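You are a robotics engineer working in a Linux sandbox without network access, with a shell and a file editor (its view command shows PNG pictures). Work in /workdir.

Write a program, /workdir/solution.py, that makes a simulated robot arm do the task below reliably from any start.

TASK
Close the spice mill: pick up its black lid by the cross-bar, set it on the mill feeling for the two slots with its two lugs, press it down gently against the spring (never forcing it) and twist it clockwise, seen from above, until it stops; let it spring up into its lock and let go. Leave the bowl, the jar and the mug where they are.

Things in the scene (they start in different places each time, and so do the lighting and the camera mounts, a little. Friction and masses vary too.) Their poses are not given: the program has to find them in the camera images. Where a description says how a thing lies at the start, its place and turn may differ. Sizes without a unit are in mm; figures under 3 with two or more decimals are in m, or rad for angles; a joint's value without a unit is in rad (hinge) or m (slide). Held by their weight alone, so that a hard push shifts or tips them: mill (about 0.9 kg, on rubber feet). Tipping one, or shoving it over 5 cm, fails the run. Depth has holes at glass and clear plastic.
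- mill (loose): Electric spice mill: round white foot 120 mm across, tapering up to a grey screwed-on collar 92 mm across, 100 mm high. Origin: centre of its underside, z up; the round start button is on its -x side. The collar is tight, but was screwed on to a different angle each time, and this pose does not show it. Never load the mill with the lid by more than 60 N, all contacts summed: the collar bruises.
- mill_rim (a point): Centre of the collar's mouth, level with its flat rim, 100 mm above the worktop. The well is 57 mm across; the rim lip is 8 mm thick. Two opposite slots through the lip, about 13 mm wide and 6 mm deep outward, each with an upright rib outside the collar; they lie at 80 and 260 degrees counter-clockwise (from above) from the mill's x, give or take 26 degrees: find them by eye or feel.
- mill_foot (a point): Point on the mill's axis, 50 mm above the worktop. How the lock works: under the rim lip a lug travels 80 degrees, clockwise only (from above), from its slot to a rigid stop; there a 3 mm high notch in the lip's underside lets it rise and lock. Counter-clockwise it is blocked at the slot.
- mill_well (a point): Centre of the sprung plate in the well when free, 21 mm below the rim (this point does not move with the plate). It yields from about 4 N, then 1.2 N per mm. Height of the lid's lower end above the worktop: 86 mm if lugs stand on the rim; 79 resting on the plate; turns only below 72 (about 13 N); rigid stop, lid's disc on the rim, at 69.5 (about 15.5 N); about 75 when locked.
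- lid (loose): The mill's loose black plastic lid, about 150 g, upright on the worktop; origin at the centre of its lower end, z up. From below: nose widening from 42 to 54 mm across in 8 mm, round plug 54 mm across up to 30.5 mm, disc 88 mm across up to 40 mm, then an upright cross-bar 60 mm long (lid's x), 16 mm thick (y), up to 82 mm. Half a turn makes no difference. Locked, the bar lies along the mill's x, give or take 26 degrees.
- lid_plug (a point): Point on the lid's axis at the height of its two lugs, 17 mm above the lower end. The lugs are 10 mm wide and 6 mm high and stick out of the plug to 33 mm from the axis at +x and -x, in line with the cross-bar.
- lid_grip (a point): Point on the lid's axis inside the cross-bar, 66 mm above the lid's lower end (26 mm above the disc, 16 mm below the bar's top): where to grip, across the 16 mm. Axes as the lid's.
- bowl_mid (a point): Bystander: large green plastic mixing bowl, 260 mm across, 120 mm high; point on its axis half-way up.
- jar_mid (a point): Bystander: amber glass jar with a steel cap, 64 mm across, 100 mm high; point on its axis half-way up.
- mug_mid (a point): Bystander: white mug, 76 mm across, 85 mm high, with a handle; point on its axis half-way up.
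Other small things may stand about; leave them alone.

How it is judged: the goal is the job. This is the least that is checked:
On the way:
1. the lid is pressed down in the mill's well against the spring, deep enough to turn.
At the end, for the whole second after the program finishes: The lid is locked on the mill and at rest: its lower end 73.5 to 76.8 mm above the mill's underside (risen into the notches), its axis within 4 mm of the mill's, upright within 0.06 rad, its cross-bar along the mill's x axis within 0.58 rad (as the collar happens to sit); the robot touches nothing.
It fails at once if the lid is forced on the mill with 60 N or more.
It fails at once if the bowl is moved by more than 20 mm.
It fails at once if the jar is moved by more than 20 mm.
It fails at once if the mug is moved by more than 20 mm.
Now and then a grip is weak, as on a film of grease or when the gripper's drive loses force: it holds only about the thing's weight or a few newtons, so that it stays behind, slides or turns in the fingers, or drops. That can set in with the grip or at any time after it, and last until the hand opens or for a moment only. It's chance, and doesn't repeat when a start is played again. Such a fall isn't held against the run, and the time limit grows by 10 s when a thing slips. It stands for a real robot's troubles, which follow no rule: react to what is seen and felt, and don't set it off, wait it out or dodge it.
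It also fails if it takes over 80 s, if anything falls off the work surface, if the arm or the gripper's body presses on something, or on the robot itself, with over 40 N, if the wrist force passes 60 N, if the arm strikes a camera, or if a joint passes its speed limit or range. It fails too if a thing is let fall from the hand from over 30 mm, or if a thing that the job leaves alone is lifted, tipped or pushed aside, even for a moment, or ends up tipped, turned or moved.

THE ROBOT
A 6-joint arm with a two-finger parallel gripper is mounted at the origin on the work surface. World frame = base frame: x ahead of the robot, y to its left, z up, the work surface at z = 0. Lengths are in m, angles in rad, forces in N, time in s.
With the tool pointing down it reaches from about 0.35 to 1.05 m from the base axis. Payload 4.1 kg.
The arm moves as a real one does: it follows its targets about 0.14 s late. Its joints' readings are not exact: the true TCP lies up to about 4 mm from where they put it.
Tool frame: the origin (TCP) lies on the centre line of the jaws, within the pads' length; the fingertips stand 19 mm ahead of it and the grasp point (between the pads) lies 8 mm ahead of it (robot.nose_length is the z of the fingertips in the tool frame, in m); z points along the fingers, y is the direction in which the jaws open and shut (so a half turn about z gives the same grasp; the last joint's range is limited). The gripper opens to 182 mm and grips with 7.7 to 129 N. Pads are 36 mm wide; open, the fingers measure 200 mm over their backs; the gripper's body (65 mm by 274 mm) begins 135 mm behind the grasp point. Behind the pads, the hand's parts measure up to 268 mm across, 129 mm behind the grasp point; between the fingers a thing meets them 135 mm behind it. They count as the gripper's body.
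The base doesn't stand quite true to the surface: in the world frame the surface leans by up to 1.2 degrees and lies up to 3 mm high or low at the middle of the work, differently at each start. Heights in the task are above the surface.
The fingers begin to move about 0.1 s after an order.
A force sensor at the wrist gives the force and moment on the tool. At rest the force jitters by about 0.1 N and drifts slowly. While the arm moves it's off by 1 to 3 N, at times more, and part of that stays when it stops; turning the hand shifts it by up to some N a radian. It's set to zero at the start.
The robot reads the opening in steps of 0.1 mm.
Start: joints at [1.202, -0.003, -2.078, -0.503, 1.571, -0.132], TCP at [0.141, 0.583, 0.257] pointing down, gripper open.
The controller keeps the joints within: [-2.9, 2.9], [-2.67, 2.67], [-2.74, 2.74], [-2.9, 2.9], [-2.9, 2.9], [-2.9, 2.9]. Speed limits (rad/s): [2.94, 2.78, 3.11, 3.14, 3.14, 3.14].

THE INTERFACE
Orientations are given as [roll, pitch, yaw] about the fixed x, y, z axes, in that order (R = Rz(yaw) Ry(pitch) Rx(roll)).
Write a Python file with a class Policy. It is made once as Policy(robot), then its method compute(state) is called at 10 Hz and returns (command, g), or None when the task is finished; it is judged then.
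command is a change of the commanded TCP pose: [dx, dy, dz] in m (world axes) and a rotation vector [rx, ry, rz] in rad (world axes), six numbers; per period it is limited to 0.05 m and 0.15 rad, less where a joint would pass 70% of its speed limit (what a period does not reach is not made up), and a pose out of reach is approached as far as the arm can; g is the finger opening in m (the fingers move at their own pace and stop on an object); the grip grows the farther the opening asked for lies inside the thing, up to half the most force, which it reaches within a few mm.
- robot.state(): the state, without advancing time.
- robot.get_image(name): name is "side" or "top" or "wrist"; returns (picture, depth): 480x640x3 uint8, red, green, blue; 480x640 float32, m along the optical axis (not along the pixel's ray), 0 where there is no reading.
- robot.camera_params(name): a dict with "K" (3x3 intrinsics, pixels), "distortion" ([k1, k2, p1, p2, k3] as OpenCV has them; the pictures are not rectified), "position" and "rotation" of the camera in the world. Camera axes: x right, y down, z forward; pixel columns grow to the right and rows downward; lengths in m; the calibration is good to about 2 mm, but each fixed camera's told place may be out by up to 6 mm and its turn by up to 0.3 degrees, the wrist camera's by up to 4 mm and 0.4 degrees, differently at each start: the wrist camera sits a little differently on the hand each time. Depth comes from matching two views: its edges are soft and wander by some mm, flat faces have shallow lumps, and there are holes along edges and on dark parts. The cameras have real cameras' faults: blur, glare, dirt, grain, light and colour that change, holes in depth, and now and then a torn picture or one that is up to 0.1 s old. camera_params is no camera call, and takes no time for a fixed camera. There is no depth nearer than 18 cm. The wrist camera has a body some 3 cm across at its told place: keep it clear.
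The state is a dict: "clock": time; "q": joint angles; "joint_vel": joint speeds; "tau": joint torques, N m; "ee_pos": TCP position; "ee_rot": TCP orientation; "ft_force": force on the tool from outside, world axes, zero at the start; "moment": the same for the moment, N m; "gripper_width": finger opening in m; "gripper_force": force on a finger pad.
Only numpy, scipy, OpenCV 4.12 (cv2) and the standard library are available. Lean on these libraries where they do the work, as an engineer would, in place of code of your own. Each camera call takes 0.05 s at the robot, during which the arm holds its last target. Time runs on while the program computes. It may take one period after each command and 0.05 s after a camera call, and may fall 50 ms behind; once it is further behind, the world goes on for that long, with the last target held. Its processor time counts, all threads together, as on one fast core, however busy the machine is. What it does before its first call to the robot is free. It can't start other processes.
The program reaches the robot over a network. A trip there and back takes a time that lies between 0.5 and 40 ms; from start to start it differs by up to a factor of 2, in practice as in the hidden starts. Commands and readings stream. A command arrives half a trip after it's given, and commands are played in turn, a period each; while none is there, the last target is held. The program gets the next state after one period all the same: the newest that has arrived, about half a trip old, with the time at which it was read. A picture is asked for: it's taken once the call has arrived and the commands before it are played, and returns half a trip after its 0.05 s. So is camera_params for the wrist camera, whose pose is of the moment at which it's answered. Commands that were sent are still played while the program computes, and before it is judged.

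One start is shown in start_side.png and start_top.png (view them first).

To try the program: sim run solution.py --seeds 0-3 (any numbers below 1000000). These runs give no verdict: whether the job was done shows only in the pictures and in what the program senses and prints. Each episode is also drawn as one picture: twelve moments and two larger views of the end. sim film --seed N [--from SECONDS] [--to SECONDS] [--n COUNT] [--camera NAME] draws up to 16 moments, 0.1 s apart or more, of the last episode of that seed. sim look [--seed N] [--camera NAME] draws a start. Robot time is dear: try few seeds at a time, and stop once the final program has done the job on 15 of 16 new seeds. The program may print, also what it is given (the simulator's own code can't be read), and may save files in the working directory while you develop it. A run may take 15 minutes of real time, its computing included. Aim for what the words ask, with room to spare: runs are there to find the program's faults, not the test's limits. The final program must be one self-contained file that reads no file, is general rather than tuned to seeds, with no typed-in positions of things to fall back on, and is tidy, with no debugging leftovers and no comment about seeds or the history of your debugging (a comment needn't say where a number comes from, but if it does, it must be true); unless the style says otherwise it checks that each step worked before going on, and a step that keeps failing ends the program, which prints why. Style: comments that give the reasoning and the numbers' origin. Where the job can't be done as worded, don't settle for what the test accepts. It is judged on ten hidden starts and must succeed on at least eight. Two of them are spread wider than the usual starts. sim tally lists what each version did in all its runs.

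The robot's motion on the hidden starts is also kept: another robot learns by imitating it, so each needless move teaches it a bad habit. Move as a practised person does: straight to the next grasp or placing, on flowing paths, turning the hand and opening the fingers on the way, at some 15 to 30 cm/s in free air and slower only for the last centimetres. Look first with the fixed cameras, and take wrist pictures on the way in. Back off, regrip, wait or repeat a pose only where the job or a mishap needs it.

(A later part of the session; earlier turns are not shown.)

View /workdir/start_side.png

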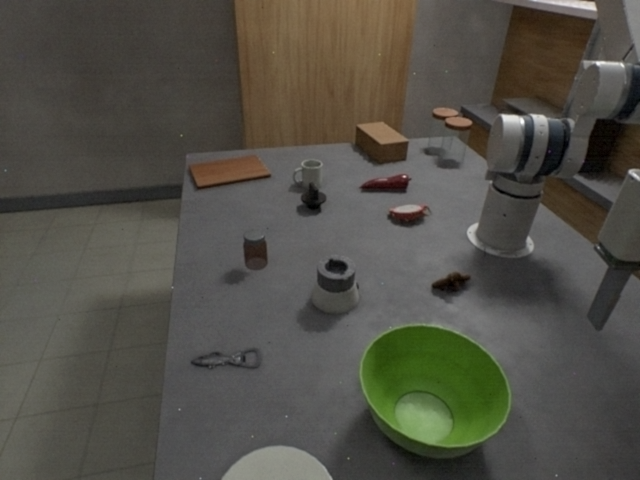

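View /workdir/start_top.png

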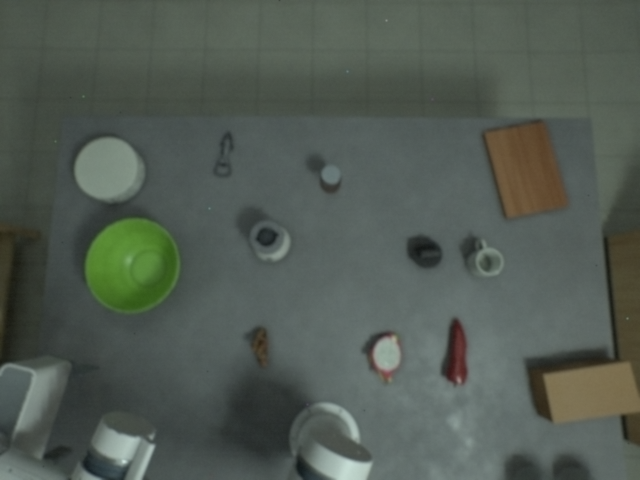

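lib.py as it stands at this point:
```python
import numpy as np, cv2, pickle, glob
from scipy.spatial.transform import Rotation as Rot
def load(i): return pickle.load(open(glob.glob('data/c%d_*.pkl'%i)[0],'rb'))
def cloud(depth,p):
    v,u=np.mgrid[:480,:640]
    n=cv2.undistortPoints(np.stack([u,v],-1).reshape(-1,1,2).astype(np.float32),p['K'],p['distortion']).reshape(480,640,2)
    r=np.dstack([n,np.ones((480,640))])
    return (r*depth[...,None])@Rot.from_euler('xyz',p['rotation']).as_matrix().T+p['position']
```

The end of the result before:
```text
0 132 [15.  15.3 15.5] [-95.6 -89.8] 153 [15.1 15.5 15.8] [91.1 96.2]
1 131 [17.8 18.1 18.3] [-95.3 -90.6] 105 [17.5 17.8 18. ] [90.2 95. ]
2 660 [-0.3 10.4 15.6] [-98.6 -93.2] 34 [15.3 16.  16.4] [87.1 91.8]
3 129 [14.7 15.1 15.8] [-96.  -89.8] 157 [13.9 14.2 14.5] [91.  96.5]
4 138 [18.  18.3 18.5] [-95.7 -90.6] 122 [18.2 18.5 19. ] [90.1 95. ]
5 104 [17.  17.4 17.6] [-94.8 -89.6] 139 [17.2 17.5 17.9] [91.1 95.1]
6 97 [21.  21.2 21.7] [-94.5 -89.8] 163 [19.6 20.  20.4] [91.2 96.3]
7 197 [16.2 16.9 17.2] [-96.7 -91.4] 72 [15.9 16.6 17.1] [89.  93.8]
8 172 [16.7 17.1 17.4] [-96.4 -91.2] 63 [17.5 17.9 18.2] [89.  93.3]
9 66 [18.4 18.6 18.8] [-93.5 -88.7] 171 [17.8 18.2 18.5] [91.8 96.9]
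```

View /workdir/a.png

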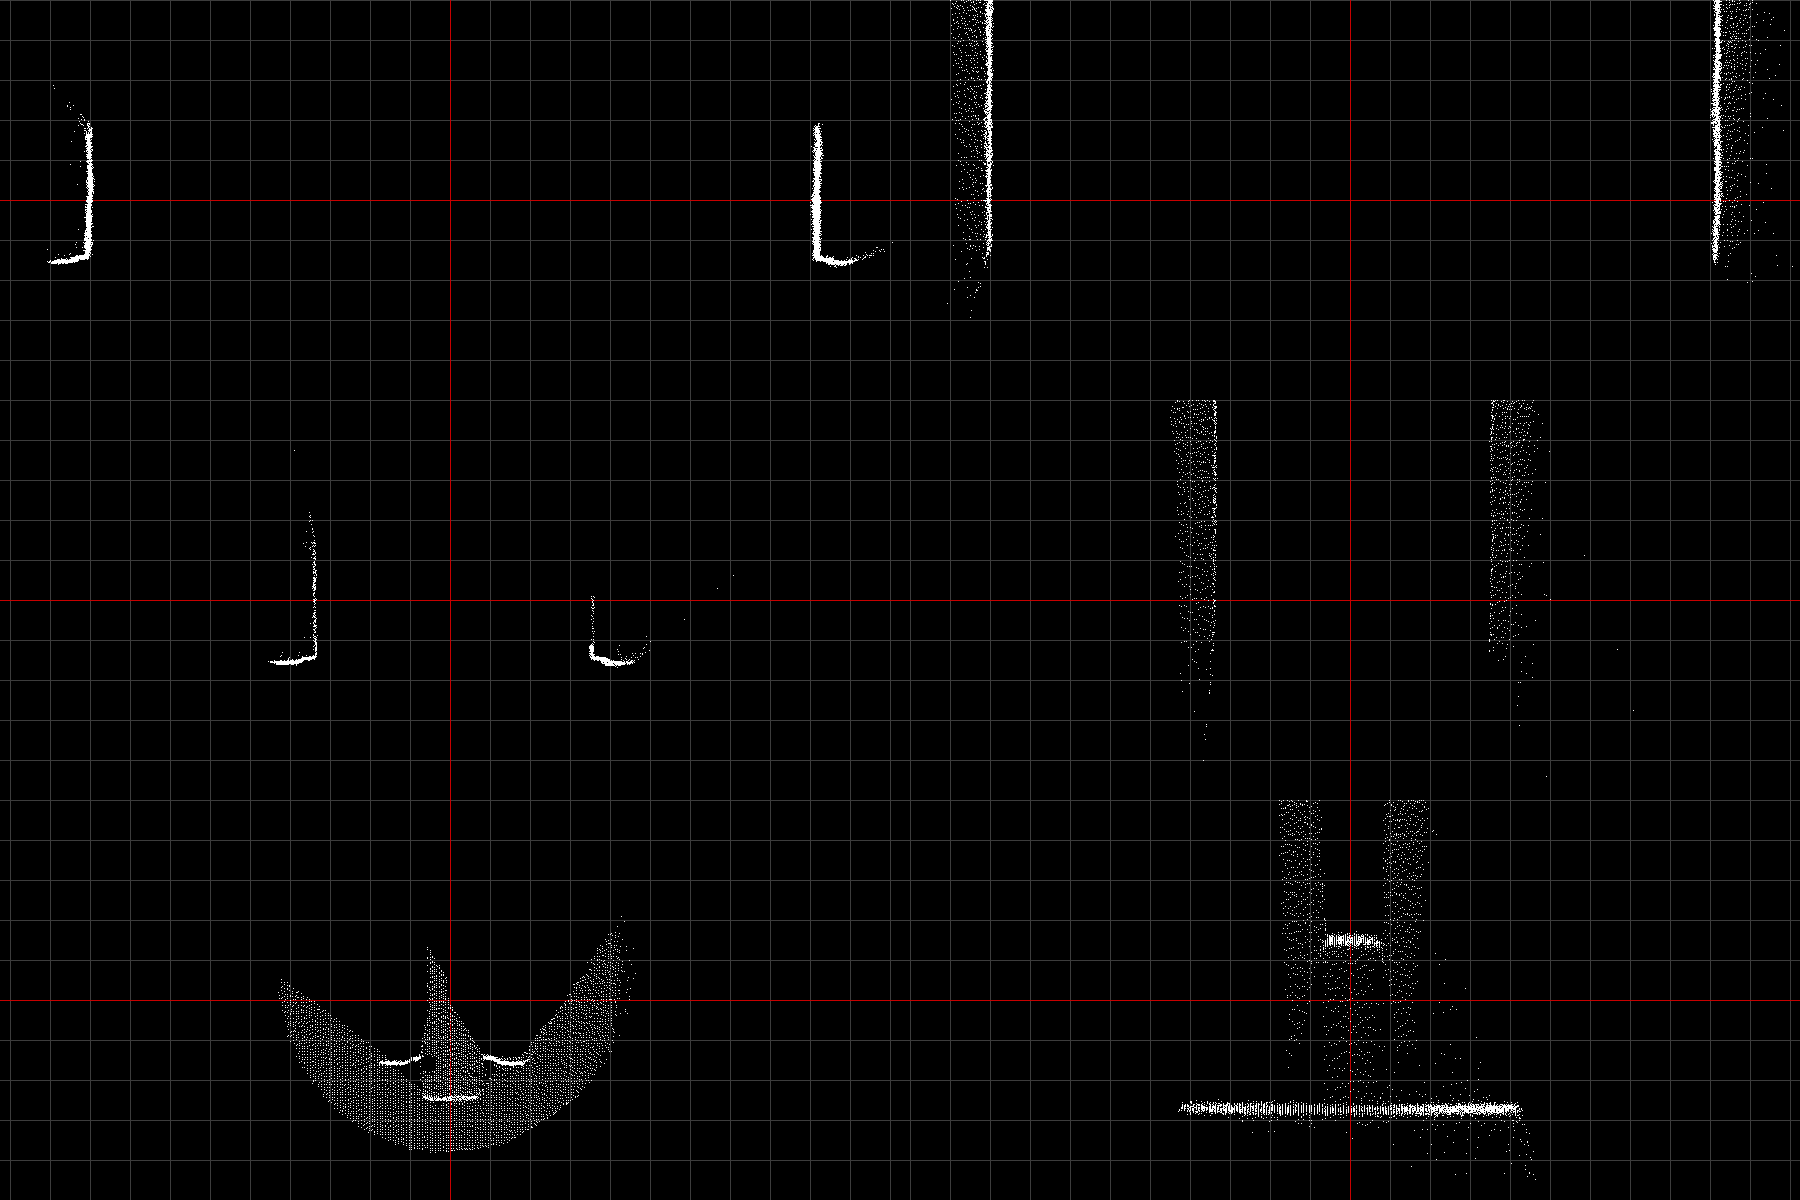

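```bash
cd /workdir; cat > solution.py <<'E'
"""Close the spice mill: pick up the lid, seat it, press, twist, let it rise and let go.

The top camera finds the lid and the mill's slots; a wrist picture on the way in to each
refines them; from the first touch on, the wrist's force sensor leads. Every step is checked.
After a mishap the hand lets go, finds the lid again and carries on from where it lies.

Poses are 4x4 matrices in the world frame. Units are m, rad, N and s. Sizes and spring forces
are those of the task's description unless a comment says otherwise.
"""
import cv2
import numpy as np
from numpy.linalg import inv, norm
from scipy.optimize import least_squares
from scipy.spatial.transform import Rotation
from scipy.special import expit

MM, DEG, PERIOD = 1e-3, np.pi / 180, 0.1

# The lid; heights are above its lower end.
DISC_RADIUS, DISC_TOP = 44 * MM, 40 * MM
BAR_LENGTH, BAR_WIDTH, BAR_TOP = 60 * MM, 16 * MM, 82 * MM
TCP_ON_LID = 70 * MM  # the grasp point is then well inside the bar, the tips 11 mm off the disc
# The mill. Its pose here has x along the slots: its own x plays no part in the job.
RIM_TOP, COLLAR_RADIUS, WELL_RADIUS = 100 * MM, 46 * MM, 28.5 * MM
SLOT_WIDTH, SLOT_DEPTH = 13 * MM, 6 * MM
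RIB_DEPTH = 3 * MM  # read off wrist pictures, where a rib is as wide as its slot
LOCK_TURN = 80 * DEG
# Heights of the lid's lower end above the worktop.
ON_RIM, ON_PLATE, LOCKED, BOTTOM = 86 * MM, 79 * MM, 75 * MM, 69.5 * MM
IN_SLOTS = (ON_RIM + ON_PLATE) / 2
CLEAR = 135 * MM  # travel height: 15 mm over the bowl, the tallest thing among the work

OPENING = 50 * MM   # 17 mm either side of the bar, more than the top camera is out
FIRM_GRIP = 30.0    # half of what a sound grip reads
SENSOR_LEVER = 0.3  # sensor to the lid's plug: moment over side force, measured in contact
ATTEMPTS, LAST_START = 5, 68.0  # a fresh attempt begun later would not end within the 80 s


class Mishap(Exception):
    """A step did not work, but letting go and starting over may."""


class GiveUp(Exception):
    """Nothing sensible is left to try."""


# ---------------------------------------------------------------- geometry

def pose(position=(0, 0, 0), turn=(0, 0, 0)):
    matrix = np.eye(4)
    matrix[:3, :3] = Rotation.from_rotvec(turn).as_matrix()
    matrix[:3, 3] = position
    return matrix


def flat_pose(x=0.0, y=0.0, z=0.0, yaw=0.0):
    return pose((x, y, z), (0, 0, yaw))


def rpy_pose(position, rpy):
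    return pose(position, Rotation.from_euler("xyz", rpy).as_rotvec())


def tcp_pose(state):
    return rpy_pose(state["ee_pos"], state["ee_rot"])


def plane_pose(plane):
    """A frame on the plane z = a x + b y + c, given as (a, b, c)."""
    normal = np.array([-plane[0], -plane[1], 1.0])
    return pose((0, 0, plane[2]), Rotation.align_vectors(normal, (0, 0, 1))[0].as_rotvec())


def motion(start, end):
    """The shift and the rotation vector, in world axes, that lead from one pose to another."""
    turn = Rotation.from_matrix(end[:3, :3] @ start[:3, :3].T)
    return np.r_[end[:3, 3] - start[:3, 3], turn.as_rotvec()]


def moved(start, step):
    result = pose(start[:3, 3] + step[:3], step[3:])
    result[:3, :3] = result[:3, :3] @ start[:3, :3]
    return result


def yaw_of(matrix):
    return np.arctan2(matrix[1, 0], matrix[0, 0])


def wrap(angle, span=2 * np.pi):
    return (angle + span / 2) % span - span / 2


def beyond(value, band):
    """What is left of a reading outside a dead band."""
    return value - np.clip(value, -band, band)


GRIP = pose((0, 0, TCP_ON_LID), (np.pi, 0, 0))  # the TCP in the lid's frame


# ---------------------------------------------------------------- seeing

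class View:
    """The valid readings of one depth picture."""

    def __init__(self, depth, rays, camera):
        valid = depth.ravel() > 0
        self.depth, self.rays, self.camera = depth.ravel()[valid], rays[valid], camera

    def _seen_from(self, frame):
        camera = (inv(frame) @ self.camera).astype(np.float32)
        return camera[:3, 3], self.rays @ camera[:3, :3].T

    def points(self, frame):
        origin, rays = self._seen_from(frame)
        return origin + rays * self.depth[:, None]

    def crossings(self, frame, radius):
        """Where rays cross the frame's xy plane near its origin, and the heights they end at."""
        origin, rays = self._seen_from(frame)
        xy = origin[:2] - rays[:, :2] * (origin[2] / np.minimum(rays[:, 2:], -1e-3))
        near = xy[:, 0] ** 2 + xy[:, 1] ** 2 < radius ** 2
        return xy[near], origin[2] + rays[near, 2] * self.depth[near]


def pixel_rays(params):
    pixels = np.mgrid[:480, :640][::-1].reshape(2, -1).T.astype(np.float32)
    xy = cv2.undistortPoints(pixels[:, None], params["K"], params["distortion"])[:, 0]
    return np.c_[xy, np.ones(len(xy), np.float32)]


def fit_plane(points, bands):
    """(a, b, c) of the plane most points lie on, fitted within ever narrower bands."""
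    rows = np.c_[points[:, :2], np.ones(len(points))]
    plane = np.array([0, 0, np.median(points[:, 2])])
    for band in bands:
        near = abs(rows @ plane - points[:, 2]) < band
        plane = np.linalg.lstsq(rows[near], points[near, 2], rcond=None)[0]
    return plane


def find_worktop(views):
    """The worktop's frame, averaged over cameras, as each is out by up to 0.3 degrees."""
    planes = []
    for view in views:
        points = view.points(np.eye(4))[::5]
        reach = np.hypot(points[:, 0], points[:, 1])
        points = points[(reach > 0.2) & (reach < 0.9) & (abs(points[:, 2]) < 30 * MM)]
        planes.append(fit_plane(points, (20 * MM, 10 * MM, 5 * MM, 4 * MM)))
    return plane_pose(np.mean(planes, axis=0))


# A thing's look from above, as rings: (inner radius, outer radius, lowest, highest) in mm and
# the share of the ring that lies between these heights.
MILL_RINGS = [(0, 20, 70, 88, 0.9), (33, 42, 92, 108, 0.9), (66, 78, -10, 20, 0.7)]
LID_RINGS = [(0, 28, 70, 92, 0.25), (32, 41, 31, 49, 0.9), (50, 60, -10, 20, 0.7)]


def spot(view, worktop, rings):
    """Rough pose of the place within reach whose heights best match the rings, or None."""
    cell, half = 4, 275  # mm, cells: the map covers the arm's 1.05 m reach
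    points = view.points(worktop) / MM
    index = np.round(points[:, :2] / cell).astype(int) + half
    keep = (index >= 0).all(1) & (index < 2 * half).all(1) & (abs(points[:, 2] - 70) < 90)
    heights = np.full((2 * half, 2 * half), -np.inf, np.float32)
    np.maximum.at(heights, tuple(index[keep].T), points[keep, 2])
    radius = np.hypot(*np.mgrid[-20:21, -20:21]) * cell
    score = 1.0
    for inner, outer, lowest, highest, share in rings:
        ring = np.float32((radius >= inner) & (radius <= outer))
        right = cv2.filter2D(np.float32((heights > lowest) & (heights < highest)), -1, ring)
        known = cv2.filter2D(np.float32(np.isfinite(heights)), -1, ring)
        # Holes count for nothing, unless they take up most of a ring.
        score = score * np.minimum(right / np.maximum(known, 0.4 * ring.sum()) / share, 1)
    score = cv2.GaussianBlur(score, (0, 0), 1)
    best = np.unravel_index(score.argmax(), score.shape)
    if score[best] < 0.25:
        return None
    return worktop @ flat_pose(*(np.array(best) - half) * cell * MM)


# Outlines of flat faces, as signed distances: negative inside.

def box_outline(xy, length, width):
    return np.maximum(abs(xy[:, 0]) - length / 2, abs(xy[:, 1]) - width / 2)


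def disc_outline(xy):
    return np.hypot(*xy.T) - DISC_RADIUS


def bar_outline(xy):
    return box_outline(xy, BAR_LENGTH, BAR_WIDTH)


def ring_outline(xy):
    radius = np.hypot(*xy.T)
    return np.maximum(radius - COLLAR_RADIUS, WELL_RADIUS - radius)


def rim_outline(xy):
    radius = np.hypot(*xy.T)
    ribs = box_outline(xy, 2 * (COLLAR_RADIUS + RIB_DEPTH), SLOT_WIDTH)
    slots = box_outline(xy, 2 * (WELL_RADIUS + SLOT_DEPTH), SLOT_WIDTH)
    return np.maximum(np.minimum(radius - COLLAR_RADIUS, ribs),
                      -np.minimum(radius - WELL_RADIUS, slots))


class Face:
    """The rays that cross a flat face's plane, sorted into those that end on it and those that
    pass. Rays stopped short of it, by a finger say, and holes in the depth tell nothing and are
    left out, so that an outline can be fitted to a face that is mostly hidden."""

    def __init__(self, view, frame, radius):
        xy, height = view.crossings(frame, radius)
        reach = height < 10 * MM
        self.xy, self.hit = xy[reach], height[reach] > -5 * MM
        # Edges are about a pixel soft; a pixel spans 1/400 of the distance.
        self.soft = max(norm(view.camera[:3, 3] - frame[:3, 3]) / 800, 0.6 * MM)

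    def misfit(self, place, outline, soft):
        c, s = np.cos(place[2]), np.sin(place[2])
        return expit(-outline((self.xy - place[:2]) @ [[c, -s], [s, c]]) / soft) - self.hit

    def fit(self, outline, place, soft=None):
        """The (x, y, yaw) near place at which the outline holds the hits and nothing else."""
        return least_squares(self.misfit, place, args=(outline, soft or self.soft), max_nfev=15,
                             x_scale=(MM, MM, 2 * DEG), xtol=1e-4, ftol=1e-4).x

    def centre(self, outline):
        """Place of a round outline: a blurred fit draws it in from afar, a sharp one ends."""
        return self.fit(outline, self.fit(outline, np.zeros(3), 4 * MM)) * (1, 1, 0)

    def heading(self, outline, place, spread):
        """Place of an outline whose centre is known, turned by up to spread either way."""
        tries = [np.r_[place[:2], yaw] for yaw in np.arange(-spread, spread, 4 * DEG)]
        costs = [norm(self.misfit(each, outline, self.soft)) for each in tries]
        return self.fit(outline, tries[np.argmin(costs)])

    def bears_out(self, outline, place):
        wrong = abs(self.misfit(place, outline, self.soft)) > 0.5
        return wrong.sum() < 0.35 * self.hit.sum()


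def face_level(view, frame, span, may_tilt=False):
    """The frame moved onto the largest flat face within span of its xy plane, or None."""
    points = view.points(frame)
    points = points[(np.hypot(points[:, 0], points[:, 1]) < 52 * MM) & (abs(points[:, 2]) < span)]
    if len(points) < 100:
        return None
    if may_tilt:
        return frame @ plane_pose(fit_plane(points, (span, 8 * MM, 4 * MM, 2 * MM)))
    counts, edges = np.histogram(points[:, 2], np.arange(-span, span + 4 * MM, 4 * MM))
    level = edges[counts.argmax()] + 2 * MM
    return frame @ flat_pose(z=np.median(points[abs(points[:, 2] - level) < 5 * MM, 2]))


def measure_mill(view, guess, spread):
    """The mill's pose from its rim, with the slots within spread of the guess, or None."""
    rim = face_level(view, guess @ flat_pose(z=RIM_TOP), 13 * MM)
    if rim is None:
        return None
    face = Face(view, rim, 70 * MM)
    place = face.heading(rim_outline, face.centre(ring_outline), spread)
    if not face.bears_out(rim_outline, place):
        return None
    return rim @ flat_pose(*place[:2], -RIM_TOP, place[2])


def measure_lid(view, guess, held=False, may_tilt=False):
    """The lid's pose from its disc and bar, or None. In the hand the jaws set the bar's line."""
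    disc = face_level(view, guess @ flat_pose(z=DISC_TOP), 30 * MM if held else 20 * MM, may_tilt)
    if disc is None:
        return None
    face = Face(view, disc, 70 * MM)
    place = face.centre(disc_outline)
    if not face.bears_out(disc_outline, place):
        return None
    lid = disc @ flat_pose(*place[:2], -DISC_TOP)
    if held:
        return lid
    face = Face(view, lid @ flat_pose(z=BAR_TOP), 40 * MM)
    if face.hit.sum() < 20:
        return None
    return lid @ flat_pose(yaw=face.heading(bar_outline, np.zeros(3), np.pi / 2)[2])


def camera_offset(view, tcp, opening):
    """How far off the wrist camera sees the open fingers, in the tool's x and y.

    Their inner faces lie at half the opening, their sides at half the pads' 36 mm width."""
    points = view.points(tcp)
    points = points[(abs(points[:, 2] + 10 * MM) < 20 * MM) & (abs(points[:, 0]) < 30 * MM)]
    offsets = []
    for side in (-1, 1):
        outward = side * points[:, 1] - opening / 2
        inner = outward[(abs(outward) < 8 * MM) & (points[:, 0] < 10 * MM)]
        if len(inner) < 30:
            return np.zeros(3)
        flank = points[abs(outward - np.median(inner) - 4 * MM) < 2 * MM, 0]
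        if len(flank) < 10:
            return np.zeros(3)
        offsets.append((np.median(flank) - 18 * MM, side * np.median(inner), 0))
    return np.clip(np.mean(offsets, axis=0), -5 * MM, 5 * MM)


# ---------------------------------------------------------------- moving

class Strokes:
    """The commanded TCP pose as a sum of smooth strokes. Strokes that overlap in time round off
    the corner between them, and a correction can be laid over a move that is under way."""

    def __init__(self, start):
        self.sent = self.aim = start
        self.running = []  # [periods done, periods in all, step]

    def add(self, goal, seconds, delay=0.0):
        self.running.append([-delay / PERIOD, seconds / PERIOD, motion(self.aim, goal)])
        self.aim = goal

    def halt(self):
        self.aim, self.running = self.sent, []

    def time_left(self):
        return max((total - done for done, total, _ in self.running), default=0) * PERIOD

    def next_command(self):
        target = self.aim
        for stroke in reversed(self.running):
            stroke[0] += 1
            share = np.clip(stroke[0] / stroke[1], 0, 1)
            target = moved(target, (share ** 2 * (3 - 2 * share) - 1) * stroke[2])
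        self.running = [stroke for stroke in self.running if stroke[0] < stroke[1] - 1e-6]
        # Stay inside the controller's 0.05 m and 0.15 rad: what it cuts off is not made up.
        step = motion(self.sent, target)
        step /= max(1, norm(step[:3]) / 0.045, norm(step[3:]) / 0.14)
        self.sent = moved(self.sent, step)
        return step


def travel_time(start, goal):
    """A stroke peaks at 1.5 times its mean speed: this keeps it to some 0.3 m/s and 1.3 rad/s."""
    step = motion(start, goal)
    return round(max(0.5 + norm(step[:3]) / 0.25, 0.3 + norm(step[3:]) / 0.9), 1)


class Policy:
    """The job is a generator that yields once a period; compute() turns that into commands."""

    def __init__(self, robot):
        self.robot = robot
        self.job = self.run()
        self.state = self.strokes = self.opening = None
        self.cameras = {}                     # name: (pixel rays, pose in the world or the tool)
        self.worktop = self.mill = self.lid = None
        self.hold = inv(GRIP)                 # the lid in the tool's frame
        self.tare = np.zeros(6)

    def compute(self, state):
        self.state = state
        try:
            next(self.job)
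        except StopIteration:
            return None
        except GiveUp as reason:
            print(f"Giving up: {reason}.")
            return None
        return self.strokes.next_command(), self.opening

    def run(self):
        self.strokes, self.opening = Strokes(tcp_pose(self.state)), self.state["gripper_width"]
        self.set_up_cameras()
        self.survey()
        for attempt in range(ATTEMPTS):
            try:
                yield from self.grasp(first=attempt == 0)
                if not self.in_well(self.lid):
                    yield from self.carry()
                yield from self.seat()
                yield from self.twist()
                rise = yield from self.let_rise()
                yield from self.leave(rise)
                print("The lid is locked.")
                return
            except Mishap as mishap:
                print(f"At {self.state['clock']:.1f} s: {mishap}.")
                yield from self.recover()
                if self.state["clock"] > LAST_START:
                    raise GiveUp("no time is left for another attempt")
        raise GiveUp(f"{ATTEMPTS} attempts have failed")

    # ------------------------------------------------------------ senses

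    def set_up_cameras(self):
        for name in ("top", "side", "wrist"):
            params = self.robot.camera_params(name)
            self.cameras[name] = pixel_rays(params), rpy_pose(params["position"], params["rotation"])
        # An error in the wrist camera's mount would have the hand twist about the wrong axis.
        tcp = tcp_pose(self.state)
        rays, camera = self.cameras["wrist"]
        view = View(self.robot.get_image("wrist")[1], rays, camera)
        offset = camera_offset(view, tcp, self.state["gripper_width"])
        self.cameras["wrist"] = rays, pose(-offset) @ inv(tcp) @ camera

    def look(self, name):
        rays, camera = self.cameras[name]
        before = self.robot.state()
        depth = self.robot.get_image(name)[1]
        if name == "wrist":
            # The picture dates from the start of the call's 0.05 s; the arm moves on meanwhile.
            after = self.robot.state()
            share = max(1 - 0.05 / max(after["clock"] - before["clock"], 0.05), 0)
            tcp = tcp_pose(before)
            camera = moved(tcp, share * motion(tcp, tcp_pose(after))) @ camera
        return View(depth, rays, camera)

    def survey(self):
        """Find the worktop, the mill and the lid. Two pictures must agree, as one may be torn."""
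        view = self.look("top")
        self.worktop = find_worktop([view, self.look("side")])
        earlier = []
        for _ in range(6):
            mill, lid = (spot(view, self.worktop, rings) for rings in (MILL_RINGS, LID_RINGS))
            if mill is not None and lid is not None:
                mill, lid = measure_mill(view, mill, np.pi / 2), measure_lid(view, lid)
            if mill is not None and lid is not None:
                for other_mill, other_lid in earlier:
                    if self.agree(mill, other_mill, 4 * MM, 8 * DEG) and \
                            self.agree(lid, other_lid, 4 * MM, 15 * DEG):
                        self.mill, self.lid = self.mean(mill, other_mill), self.mean(lid, other_lid)
                        return
                earlier.append((mill, lid))
            view = self.look("top")
        raise GiveUp("the top camera does not show both the mill and the lid")

    @staticmethod
    def agree(one, other, distance, angle):
        apart = inv(one) @ other
        return norm(apart[:3, 3]) < distance and abs(wrap(yaw_of(apart), np.pi)) < angle

    @staticmethod
    def mean(one, other):
        apart = inv(one) @ other
        return one @ flat_pose(*apart[:3, 3] / 2, wrap(yaw_of(apart), np.pi) / 2)

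    def reading(self):
        return np.r_[self.state["ft_force"], self.state["moment"]]

    def load(self):
        """(Side force as x and y, upward force, torque about the vertical) on the held lid.

        The side force is taken from the moments, which drift far less than the forces do."""
        wrench = self.reading() - self.tare
        force, moment = wrench[:3] @ self.worktop[:3, :3], wrench[3:] @ self.worktop[:3, :3]
        return np.array([-moment[1], moment[0]]) / SENSOR_LEVER, force[2], moment[2]

    def lid_on_mill(self):
        """The held lid's pose in the mill's frame, going by the arm's readings."""
        return inv(self.mill) @ tcp_pose(self.state) @ self.hold

    def in_well(self, lid):
        place = (inv(self.mill) @ lid)[:3, 3]
        return norm(place[:2]) < 10 * MM and place[2] < IN_SLOTS

    def check_held(self):
        """The jaws shut further on nothing, and are prised apart by a bar that turns in them."""
        gap = self.state["gripper_width"] - BAR_WIDTH
        if gap < -4 * MM:
            raise Mishap("the lid is not in the hand")
        if gap > 2.5 * MM:
            raise Mishap("the bar sits askew in the jaws")

    def measure_hold(self, view):
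        """Learn how the lid sits in the hand: it can slide, and tilt about the jaws' axis."""
        tcp = view.camera @ inv(self.cameras["wrist"][1])
        lid = measure_lid(view, tcp @ self.hold, held=True, may_tilt=True)
        if lid is None:
            return False
        hold = inv(tcp) @ lid
        tilt = np.arctan2(hold[0, 2], -hold[2, 2])
        # Under 1.5 degrees is the depth's own lumpiness.
        tilt = tilt if abs(tilt) > 1.5 * DEG else 0.0
        disc = (hold @ flat_pose(z=DISC_TOP))[:3, 3]
        self.hold = pose(disc, (0, -tilt, 0)) @ pose(turn=(np.pi, 0, 0)) @ flat_pose(z=-DISC_TOP)
        return True

    # ------------------------------------------------------------ free moves

    def play(self, until=0.0, holding=False):
        """Let the strokes run until that many seconds of them are left."""
        while self.strokes.time_left() > until + 1e-6:
            yield
            if holding and self.state["gripper_width"] < BAR_WIDTH - 4 * MM:
                raise Mishap("the lid has slipped out of the hand")

    def at_height(self, frame, height):
        """The frame shifted along the worktop's normal to that height."""
        rise = height - (inv(self.worktop) @ frame)[2, 3]
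        return pose(rise * self.worktop[:3, 2]) @ frame

    def facing(self, frame, twist=0.0):
        """Of a frame and its half turn, the one the hand reaches with the least turning while
        the last joint keeps room for a clockwise twist. With the tool down, that joint's angle
        grows with the arm's bearing and falls with the hand's yaw."""
        tcp = tcp_pose(self.state)
        swing = np.arctan2(frame[1, 3], frame[0, 3]) - np.arctan2(tcp[1, 3], tcp[0, 3])
        nearest = wrap(yaw_of(frame) - yaw_of(tcp), np.pi)
        for turn in (nearest, nearest - np.copysign(np.pi, nearest)):
            joint = self.state["q"][5] + swing - turn
            if -2.7 < joint < 2.7 - twist:  # 0.2 rad short of its limits
                break
        halves = round(wrap(yaw_of(tcp) + turn - yaw_of(frame)) / np.pi)
        return frame @ flat_pose(yaw=halves * np.pi)

    def grasp(self, first):
        """Swoop down onto the bar, taking a wrist picture as the hand begins to sink."""
        self.opening = OPENING
        self.lid = self.facing(self.lid)
        grip = self.lid @ GRIP
        if norm((inv(grip) @ self.strokes.aim)[:2, 3]) > 15 * MM or first:
            above = self.at_height(grip, max(CLEAR + 30 * MM, grip[2, 3] + 60 * MM))
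            seconds = travel_time(self.strokes.aim, above)
            self.strokes.add(above, seconds)
            self.strokes.add(grip, 1.1, delay=seconds - 0.4)
            yield from self.play(until=0.7)
            yield from self.refine_lid(first)
        else:
            self.strokes.add(grip, travel_time(self.strokes.aim, grip))
        yield from self.play(until=0.1)
        self.opening = 0.0  # the fingers start 0.1 s late, and meet the bar as the arm settles
        for _ in range(10):
            yield
            if self.state["gripper_force"] > FIRM_GRIP and self.state["gripper_width"] < 19 * MM:
                break
        else:
            self.check_held()
            raise Mishap("the grip is weak")
        self.check_held()
        self.hold = inv(GRIP)
        self.tare = self.reading()

    def refine_lid(self, first):
        for _ in range(3):
            lid = measure_lid(self.look("wrist"), self.lid)
            if lid is not None:
                break
            yield
        else:
            raise Mishap("the wrist camera does not show the lid where it should be")
        if first:
            # The top camera is out by about as much at the mill as it proves to be here.
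            self.mill = pose(lid[:3, 3] - self.lid[:3, 3]) @ self.mill
        self.lid = self.facing(lid)
        self.strokes.add(self.lid @ GRIP, 0.5)

    def carry(self):
        """Lift the lid over to the mill in one arch, lugs turned to the slots on the way."""
        self.mill = self.facing(self.mill, twist=LOCK_TURN + 10 * DEG)
        lifted = self.at_height(self.strokes.aim @ self.hold, CLEAR) @ inv(self.hold)
        above = self.at_height(self.mill, CLEAR) @ inv(self.hold)
        seconds = travel_time(lifted, above)
        # Sideways only from half-way up: the fingers have then left a bar that stays behind.
        self.strokes.add(lifted, 0.8)
        self.strokes.add(above, seconds, delay=0.4)
        self.strokes.add(self.mouth(), 0.9, delay=0.4 + seconds - 0.2)
        yield from self.play(until=0.6, holding=True)
        # One picture shows the lid in the hand and, past the disc's edge, the collar with one
        # rib, so the camera's own errors cancel. A result far from the expected may come from
        # a stale or torn picture, and must be borne out by another.
        expected = self.mill
        for _ in range(3):
            view = self.look("wrist")
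            mill = measure_mill(view, self.mill, 14 * DEG)
            if self.measure_hold(view) and mill is not None:
                confirmed, expected = self.agree(mill, expected, 5 * MM, 6 * DEG), mill
                if confirmed:
                    self.mill = mill
                    break
            yield
        self.strokes.add(self.mouth(), 0.4)
        readings = []
        for _ in self.play(until=0.1, holding=True):
            readings.append(self.reading())
            yield
        self.tare = np.median(readings, axis=0)

    def mouth(self):
        """The TCP's pose with the lid's nose just over the well."""
        return self.mill @ flat_pose(z=RIM_TOP + 1 * MM) @ inv(self.hold)

    # ------------------------------------------------------------ moves in contact

    def nudge(self, climb, spin):
        """Move the lid at these speeds along and about its axis for a period, while it gives
        way sideways. The arm is stiff (some 8 N/mm, measured) and answers a quarter of a second
        late, so it would ring with a gain much over 0.5 mm/s per N."""
        side = np.clip(beyond(self.load()[0], 0.7) * 0.5 * MM, -6 * MM, 6 * MM)
        axes = self.worktop[:3, :3]
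        step = np.r_[axes @ np.r_[side, climb], axes[:, 2] * spin] * PERIOD
        self.strokes.add(moved(self.strokes.aim @ self.hold, step) @ inv(self.hold), PERIOD)

    def seat(self):
        """Lower the lid, feel for the slots if the lugs land on the rim, and press it home."""
        sweeps = [angle * DEG for angle in (-7, 7, -18, 18, -45, 45, -95)]
        start = self.state["clock"]
        while self.state["clock"] < start + 30:
            self.check_held()
            _, push, torque = self.load()
            lid = self.lid_on_mill()
            height = lid[2, 3]
            spin = np.clip(beyond(torque, 0.06) * 0.5, -0.1, 0.1)  # give way to a slot's wall
            if height < BOTTOM - 35 * MM:
                raise Mishap("the lid met nothing in the well")
            if height < IN_SLOTS:
                # The spring gives 15.5 N at most: more than that is the disc on the rim.
                if push > 18.5:
                    if abs(height - BOTTOM) > 2.5 * MM:
                        self.remeasure()
                        height = self.lid_on_mill()[2, 3]
                    if height < LOCKED:
                        return
                    if height < IN_SLOTS:
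                        raise Mishap("the lid jams in the well")
                climb = -np.interp(push, (8, 15), (14 * MM, 4 * MM))
            elif push < 3.5:
                climb = -np.interp(height, (ON_RIM + 4 * MM, RIM_TOP), (12 * MM, 25 * MM))
            else:
                climb = (push - 6) * 0.4 * MM  # lean on the rim with 6 N
                if height < ON_RIM + 3 * MM:
                    ahead = sweeps[0] - wrap(yaw_of(lid), np.pi)
                    if abs(ahead) < 1.5 * DEG:
                        sweeps.pop(0)
                        if not sweeps:
                            break
                    # A lug has 3 mm, about 5 degrees, to drop in: some four periods at this pace.
                    spin += np.sign(ahead) * 12 * DEG
            self.nudge(climb, spin)
            yield
        raise Mishap("the lugs did not find the slots")

    def remeasure(self):
        """The lid stops at an odd height: see whether it has slid in the fingers."""
        view = self.look("wrist")
        self.measure_hold(view)
        mill = measure_mill(view, self.mill, 14 * DEG)
        if mill is not None:
            self.mill = self.mill @ flat_pose(z=(inv(self.mill) @ mill)[2, 3])

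    def turn_left(self, lid):
        """How far a lid, given in the mill's frame, has yet to turn to the stop."""
        return wrap(yaw_of(lid) + LOCK_TURN / 2, np.pi) + LOCK_TURN / 2

    def twist(self):
        """Turn clockwise, just off the rigid stop, briskly at first and then feeling for the end."""
        self.bottom = self.lid_on_mill()[2, 3]
        speed, torques = 0.0, []
        while True:
            self.check_held()
            _, push, torque = self.load()
            lid = self.lid_on_mill()
            left = self.turn_left(lid)
            # The end shows as a rise over the running friction.
            friction = np.median(torques[-8:]) if len(torques) > 3 else 0.15
            torques.append(torque)
            if torque > friction + 0.15 or torque > 0.6:
                if left > 12 * DEG:
                    raise Mishap(f"the lid sticks {left / DEG:.0f} degrees short of the stop")
                return
            if left < -15 * DEG:
                raise Mishap("the lid turns without meeting the stop")
            ahead = self.turn_left(inv(self.mill) @ self.strokes.aim @ self.hold)
            speed = min(speed + 15 * DEG, np.interp(ahead, (4 * DEG, 22 * DEG), (7 * DEG, 60 * DEG)))
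            climb = max(push - 16, 0) * 0.4 * MM + 2 * min(self.bottom + 1 * MM - lid[2, 3], 0)
            self.nudge(climb, -speed)
            yield

    def let_rise(self):
        """Let the spring lift the lid until the notches take its load; returns how far it rose."""
        for _ in range(25):
            _, push, torque = self.load()
            rise = self.lid_on_mill()[2, 3] - self.bottom
            if push < 4 or rise > LOCKED - BOTTOM + 1 * MM:
                break
            # Ease off the stop, but only so far that the lugs stay under the notches.
            self.nudge(np.interp(rise, (2 * MM, 4 * MM), (10 * MM, 5 * MM)),
                       np.clip((torque - 0.12) * 0.3, 0, 0.1))
            yield
        return rise

    # ------------------------------------------------------------ letting go

    def let_go(self):
        self.strokes.halt()
        self.opening = OPENING
        for _ in range(10):
            yield
            if self.state["gripper_width"] > 24 * MM:
                return
        raise GiveUp("the fingers do not open")

    def leave(self, rise):
        """Let go, see that the lid stays locked, and lift the fingers clear of the bar."""
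        guess = tcp_pose(self.state) @ self.hold
        yield from self.let_go()
        for _ in range(3):
            lid = measure_lid(self.look("wrist"), guess)
            if lid is not None:
                break
        else:
            raise Mishap("the lid is not to be seen on the mill")
        lid = inv(self.mill) @ lid
        # Either the rise that was felt or the height that is seen tells the notch from the lip.
        felt = abs(rise - (LOCKED - BOTTOM)) < 1.5 * MM
        if abs(lid[2, 3] - LOCKED) > (5 * MM if felt else 1.5 * MM) or \
                abs(self.turn_left(lid)) > 15 * DEG:
            raise Mishap("the lid has not risen into its lock")
        self.strokes.add(self.strokes.aim @ flat_pose(z=-70 * MM), 0.7)
        yield from self.play()

    def recover(self):
        """Let go and find the lid again."""
        guess = tcp_pose(self.state) @ self.hold
        yield from self.let_go()
        lid = measure_lid(self.look("wrist"), guess)
        if lid is None:
            self.strokes.add(self.at_height(self.strokes.aim, 0.25), 0.8)
            yield from self.play()
            for name in ("wrist", "top", "side") * 2:
                yield
                view = self.look(name)
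                lid = spot(view, self.worktop, LID_RINGS)
                lid = None if lid is None else measure_lid(view, lid)
                if lid is not None:
                    break
            else:
                raise GiveUp("the lid is not to be found")
        self.lid = lid
E
cat > dev.py <<'E'

import pickle, os, traceback
_P = Policy
class Policy(_P):
    def __init__(s, robot):
        super().__init__(robot); s.log=[]; s.views=[]; s.fn='ex/r%d.pkl'%os.getpid()
        g=robot.get_image
        class R:
            def __getattr__(_, n): return getattr(robot,n)
            def get_image(_, n):
                s.last=g(n); return s.last
        s.robot=R()
    def where(s):
        g=s.job; n=[]
        while g is not None and hasattr(g,'gi_code'): n.append(g.gi_code.co_name); g=g.gi_yieldfrom
        return n[1] if len(n)>1 else 'end'
    def look(s,n):
        v=super().look(n); s.views.append((s.state['clock'],n,s.last,v.camera,s.mill,s.lid,s.hold)); return v
    def compute(s,st):
        try: c=super().compute(st)
        except Exception: traceback.print_exc(); print(traceback.format_exc()); c=None
        if s.mill is not None:
            s.log.append(dict(w=s.where(),st=st,lid=s.lid_on_mill(),cmd=inv(s.mill)@s.strokes.sent@s.hold,load=s.load(),mill=s.mill,hold=s.hold))
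        if c is None or len(s.log)%100==0:
            pickle.dump((s.log,s.views,s.worktop,s.cameras['wrist'][1],{n:s.robot.camera_params(n) for n in ('top','side','wrist')} if c is None else None),open(s.fn,'wb'))
        if c is None: print(s.fn)
        return c
E
cat > show.py <<'E'
import pickle,sys,numpy as np
np.set_printoptions(precision=1,suppress=True,linewidth=200,floatmode='fixed')
log=pickle.load(open(sys.argv[1],'rb'))[0]
t0=float(sys.argv[2]) if len(sys.argv)>2 else 0; t1=float(sys.argv[3]) if len(sys.argv)>3 else 999
y=lambda m:np.degrees(np.arctan2(m[1,0],m[0,0]))
for l in log:
    st=l['st']
    if t0<=st['clock']<=t1: print('%-8s %.2f'%(l['w'],st['clock']),l['lid'][:3,3]*1e3,'%.1f'%y(l['lid']),'cmd',l['cmd'][:3,3]*1e3,'%.1f'%y(l['cmd']),'F',l['load'][0],'%.1f M %.2f'%l['load'][1:],'g %.1f %.0f'%(st['gripper_width']*1e3,st['gripper_force']))
E
cat > go.sh <<'E'
cat solution.py dev.py $2 > trial.py; sim run trial.py --seeds $1
E
cat > t3.py <<'E'
from solution import *
from lib import load
import time
np.set_printoptions(precision=1,suppress=True,linewidth=200)
for i in range(10):
    d=load(i);V={n:[View(a[1],pixel_rays(d[n+'_p']),rpy_pose(d[n+'_p']['position'],d[n+'_p']['rotation'])) for a in d[n]] for n in ['top','side','wrist']}
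    W=find_worktop([V['top'][0],V['side'][0]]);o=[camera_offset(V['wrist'][0],tcp_pose(d['st']),.182)*1e3]
    for v in V['top']+V['side'][:1]:
        t=time.time();m=spot(v,W,MILL_RINGS);l=spot(v,W,LID_RINGS)
        m=None if m is None else measure_mill(v,m,np.pi/2);l=None if l is None else measure_lid(v,l)
        o+=[None if x is None else np.r_[(inv(W)@x)[:3,3]*1e3,yaw_of(x)/DEG] for x in (m,l)]
    print(i,*o,round(time.time()-t,2))
E
python3 t3.py
```

```text
0 [-2.8  0.8  0. ] [583.5 177.    0.5  44.2] None [585.1 177.6   0.5  45.1] [685.6   6.4   1.1 -59.7] [580.3 179.5  -2.9  38.9] [679.    9.8  -1.8 -59.9] 0.22
1 [-0.2 -0.3  0. ] None None [540.1  92.4  -2.7 -80.2] [ 485.3 -100.9   -1.   -41.9] [538.6 101.8  -2.1 -83.9] [483.7 -89.5  -1.4 -46.7] 0.23
2 [-1.9 -3.1  0. ] None [537.5 158.8  -1.9  38.2] [ 618.6 -149.7   -3.6  -56.8] [538.2 160.   -1.8  35.9] [ 621.6 -152.9   -0.3  -65.8] [541.3 153.7   1.3  37.2] 0.23
3 [-3.5  0.6  0. ] None None [555.3 218.1  -2.3  37.2] [540.4 -82.   -1.3 -32. ] [559.9 227.6  -2.2  38.3] [544.3 -70.7  -3.2 -27.9] 0.21
4 [ 0.3 -0.2  0. ] None None None [573.2 265.3  -1.5  77.6] [ 478.5 -162.    -2.5   69.6] [574.3 268.1  -0.5  82. ] 0.23
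5 [-0.8  0.8  0. ] None None [ 564.4 -120.9   -2.2   74.3] [436.8 224.4  -2.   34.5] None [441.7 234.8   1.   31.8] 0.19
6 [2.5 0.7 0. ] [ 484.6 -180.8    1.7   39.3] [496.5 283.5   2.3  69. ] None [496.  283.6   2.4  66.6] [ 490.2 -180.    -7.1   40.4] [494.7 284.6  -4.5  73.4] 0.22
7 [-1.6 -1.3  0. ] [ 554.4 -143.5   -2.4   76.4] [488.9 180.2  -1.4  21.3] None None [ 553.8 -142.9   -2.6   66. ] [483.8 184.9   1.4   9.7] 0.23
8 [-0.6 -1.1  0. ] None [501.9 -15.9  -1.1 -67.1] None None [547.6 200.8  -1.5  78.1] [502.5  -9.9  -1.  -70.5] 0.23
9 [0.2 1.5 0. ] None [623.9 146.7   3.   53.5] None None [ 457.4 -134.6   -7.3   85.3] [619.  150.8  -3.5  45.6] 0.23
```

```bash
cd /workdir; cat > t4.py <<'E'
from solution import *
from lib import load
np.set_printoptions(precision=1,suppress=True,linewidth=200)
for i in range(10):
    d=load(i);V={n:[View(a[1],pixel_rays(d[n+'_p']),rpy_pose(d[n+'_p']['position'],d[n+'_p']['rotation'])) for a in d[n]] for n in ['top','side','wrist']}
    W=find_worktop([V['top'][0],V['side'][0]]);o=[]
    for v in V['top']:
        o+=[None if x is None else (inv(W)@x)[:3,3]*1e3 for x in (spot(v,W,MILL_RINGS),spot(v,W,LID_RINGS))]
    print(i,*o)
E
python3 t4.py
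```

```text
0 [584. 176.   0.] [688.   8.   0.] [588. 180.   0.] [688.   8.   0.]
1 [540.  92.   0.] [ 484. -100.   -0.] [540.  92.   0.] [ 484. -104.    0.]
2 [ 620. -152.    0.] [540. 160.  -0.] [ 620. -148.    0.] [540. 160.  -0.]
3 [556. 216.  -0.] [540. -84.   0.] [556. 220.  -0.] [540. -84.   0.]
4 [ 472. -164.    0.] [576. 268.   0.] [ 472. -164.    0.] [572. 264.   0.]
5 [ 564. -120.    0.] [436. 224.   0.] [ 564. -120.    0.] [436. 228.   0.]
6 [ 484. -180.    0.] [496. 284.  -0.] [ 488. -180.    0.] [496. 284.  -0.]
7 [ 556. -144.    0.] [488. 180.  -0.] [ 556. -144.    0.] [488. 180.  -0.]
8 [544. 196.  -0.] [504. -16.  -0.] [544. 196.  -0.] [504. -16.  -0.]
9 [ 464. -140.   -0.] [628. 148.   0.] [ 460. -140.    0.] [624. 148.   0.]
```

```bash
cd /workdir; python3 - <<'E'
s=open('solution.py').read()
a=s.index("        self.xy, self.hit = xy[reach]"); b=s.index("    def misfit")
s=s[:a]+'''        # Edges are about a pixel soft, and a pixel spans 1/400 of the distance; the depth's
        # noise grows with the distance too.
        distance = norm(view.camera[:3, 3] - frame[:3, 3])
        self.soft = max(distance / 800, 0.6 * MM)
        self.xy, self.hit = xy[reach], height[reach] > -max(distance / 150, 5 * MM)

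'''+s[b:]
s=s.replace('''        wrong = abs(self.misfit(place, outline, self.soft)) > 0.5
        return wrong.sum() < 0.35 * self.hit.sum()''','''        """Whether few rays, other than those grazing an edge, speak against the outline."""
        wrong = abs(self.misfit(place, outline, self.soft)) > 0.93
        return wrong.sum() < 0.2 * self.hit.sum()''')
open('solution.py','w').write(s)
E
python3 t3.py
```

```text
0 [-2.8  0.8  0. ] [583.4 176.9   0.5  45.6] [684.9   7.4   2.4 -63.2] [584.6 177.6   0.5  43.7] [685.3   6.9   1.1 -61.5] [580.3 179.8  -2.9  33.4] [679.4  10.8  -1.8 -61.6] 0.25
1 [-0.2 -0.3  0. ] [538.6  92.   -0.3 -81.2] [ 483.1 -100.4   -0.9  -38.2] [539.9  92.4  -2.7 -80.7] [ 485.3 -100.6   -1.   -42.4] [540.  103.5  -2.1  78.3] [485.1 -83.6  -1.4 -48.1] 0.23
2 [-1.9 -3.1  0. ] [ 618.5 -150.1   -2.9  -58.1] [537.2 158.4  -1.9  38.4] [ 618.4 -149.4   -3.6  -55.4] [538.4 160.   -1.8  37.4] [ 623.9 -150.1   -0.3   29.8] [541.4 154.8   1.3  39.5] 0.23
3 [-3.5  0.6  0. ] [555.6 217.1   0.6  40.3] [539.6 -82.2   1.5 -29.7] [555.1 217.9  -2.3  37. ] [540.  -81.8  -1.3 -33.6] [560.3 228.7  -2.2  38.2] [544.9 -68.8  -3.2 -37.3] 0.23
4 [ 0.3 -0.2  0. ] [ 470.2 -161.5   -0.3   63.6] [572.2 265.    0.9  76.5] [ 470.3 -161.2    0.5   66. ] [572.6 264.9  -1.5  78.5] [ 478.4 -159.1   -2.5   56.8] [573.9 267.3  -0.5  82.7] 0.22
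5 [-0.8  0.8  0. ] [ 563.2 -120.1   -0.2   74.8] [435.3 224.   -2.4  29.4] [ 564.1 -120.8   -2.2   73.4] [436.4 224.6  -2.   33.3] None [441.5 235.7   1.   30.9] 0.21
6 [2.5 0.7 0. ] [ 484.4 -180.5    1.7   39.2] [495.8 283.1   2.3  65.9] [ 484.8 -178.9    3.7   34.9] [495.6 283.9   2.4  65.5] [ 490.2 -178.4   -7.1  -84.3] [494.6 284.   -4.5  73.5] 0.22
7 [-1.6 -1.3  0. ] [ 554.6 -143.1   -2.4   78.2] [488.6 180.   -1.4  21. ] [ 554.5 -142.6   -0.3   78. ] [488.2 180.2   0.9  18.9] [ 554.8 -140.    -2.6   70.1] [484.4 184.8   1.4  20.3] 0.21
8 [-0.6 -1.1  0. ] [543.  195.4   0.5  69.3] [501.7 -15.6  -1.1 -65.3] [543.  196.   -0.1  70.7] [502.3 -15.8   1.2 -64.6] [547.7 201.1  -1.5  78.3] [503.7  -8.3  -1.  -67.5] 0.23
9 [0.2 1.5 0. ] [ 459.7 -137.6    4.2   73.5] [623.7 146.8   3.   52. ] [ 459.9 -137.     4.2   77.1] [623.1 146.6   5.4  49.5] [ 458.4 -132.7   -7.3   45.5] [619.7 152.7  -3.5  42.1] 0.23
```

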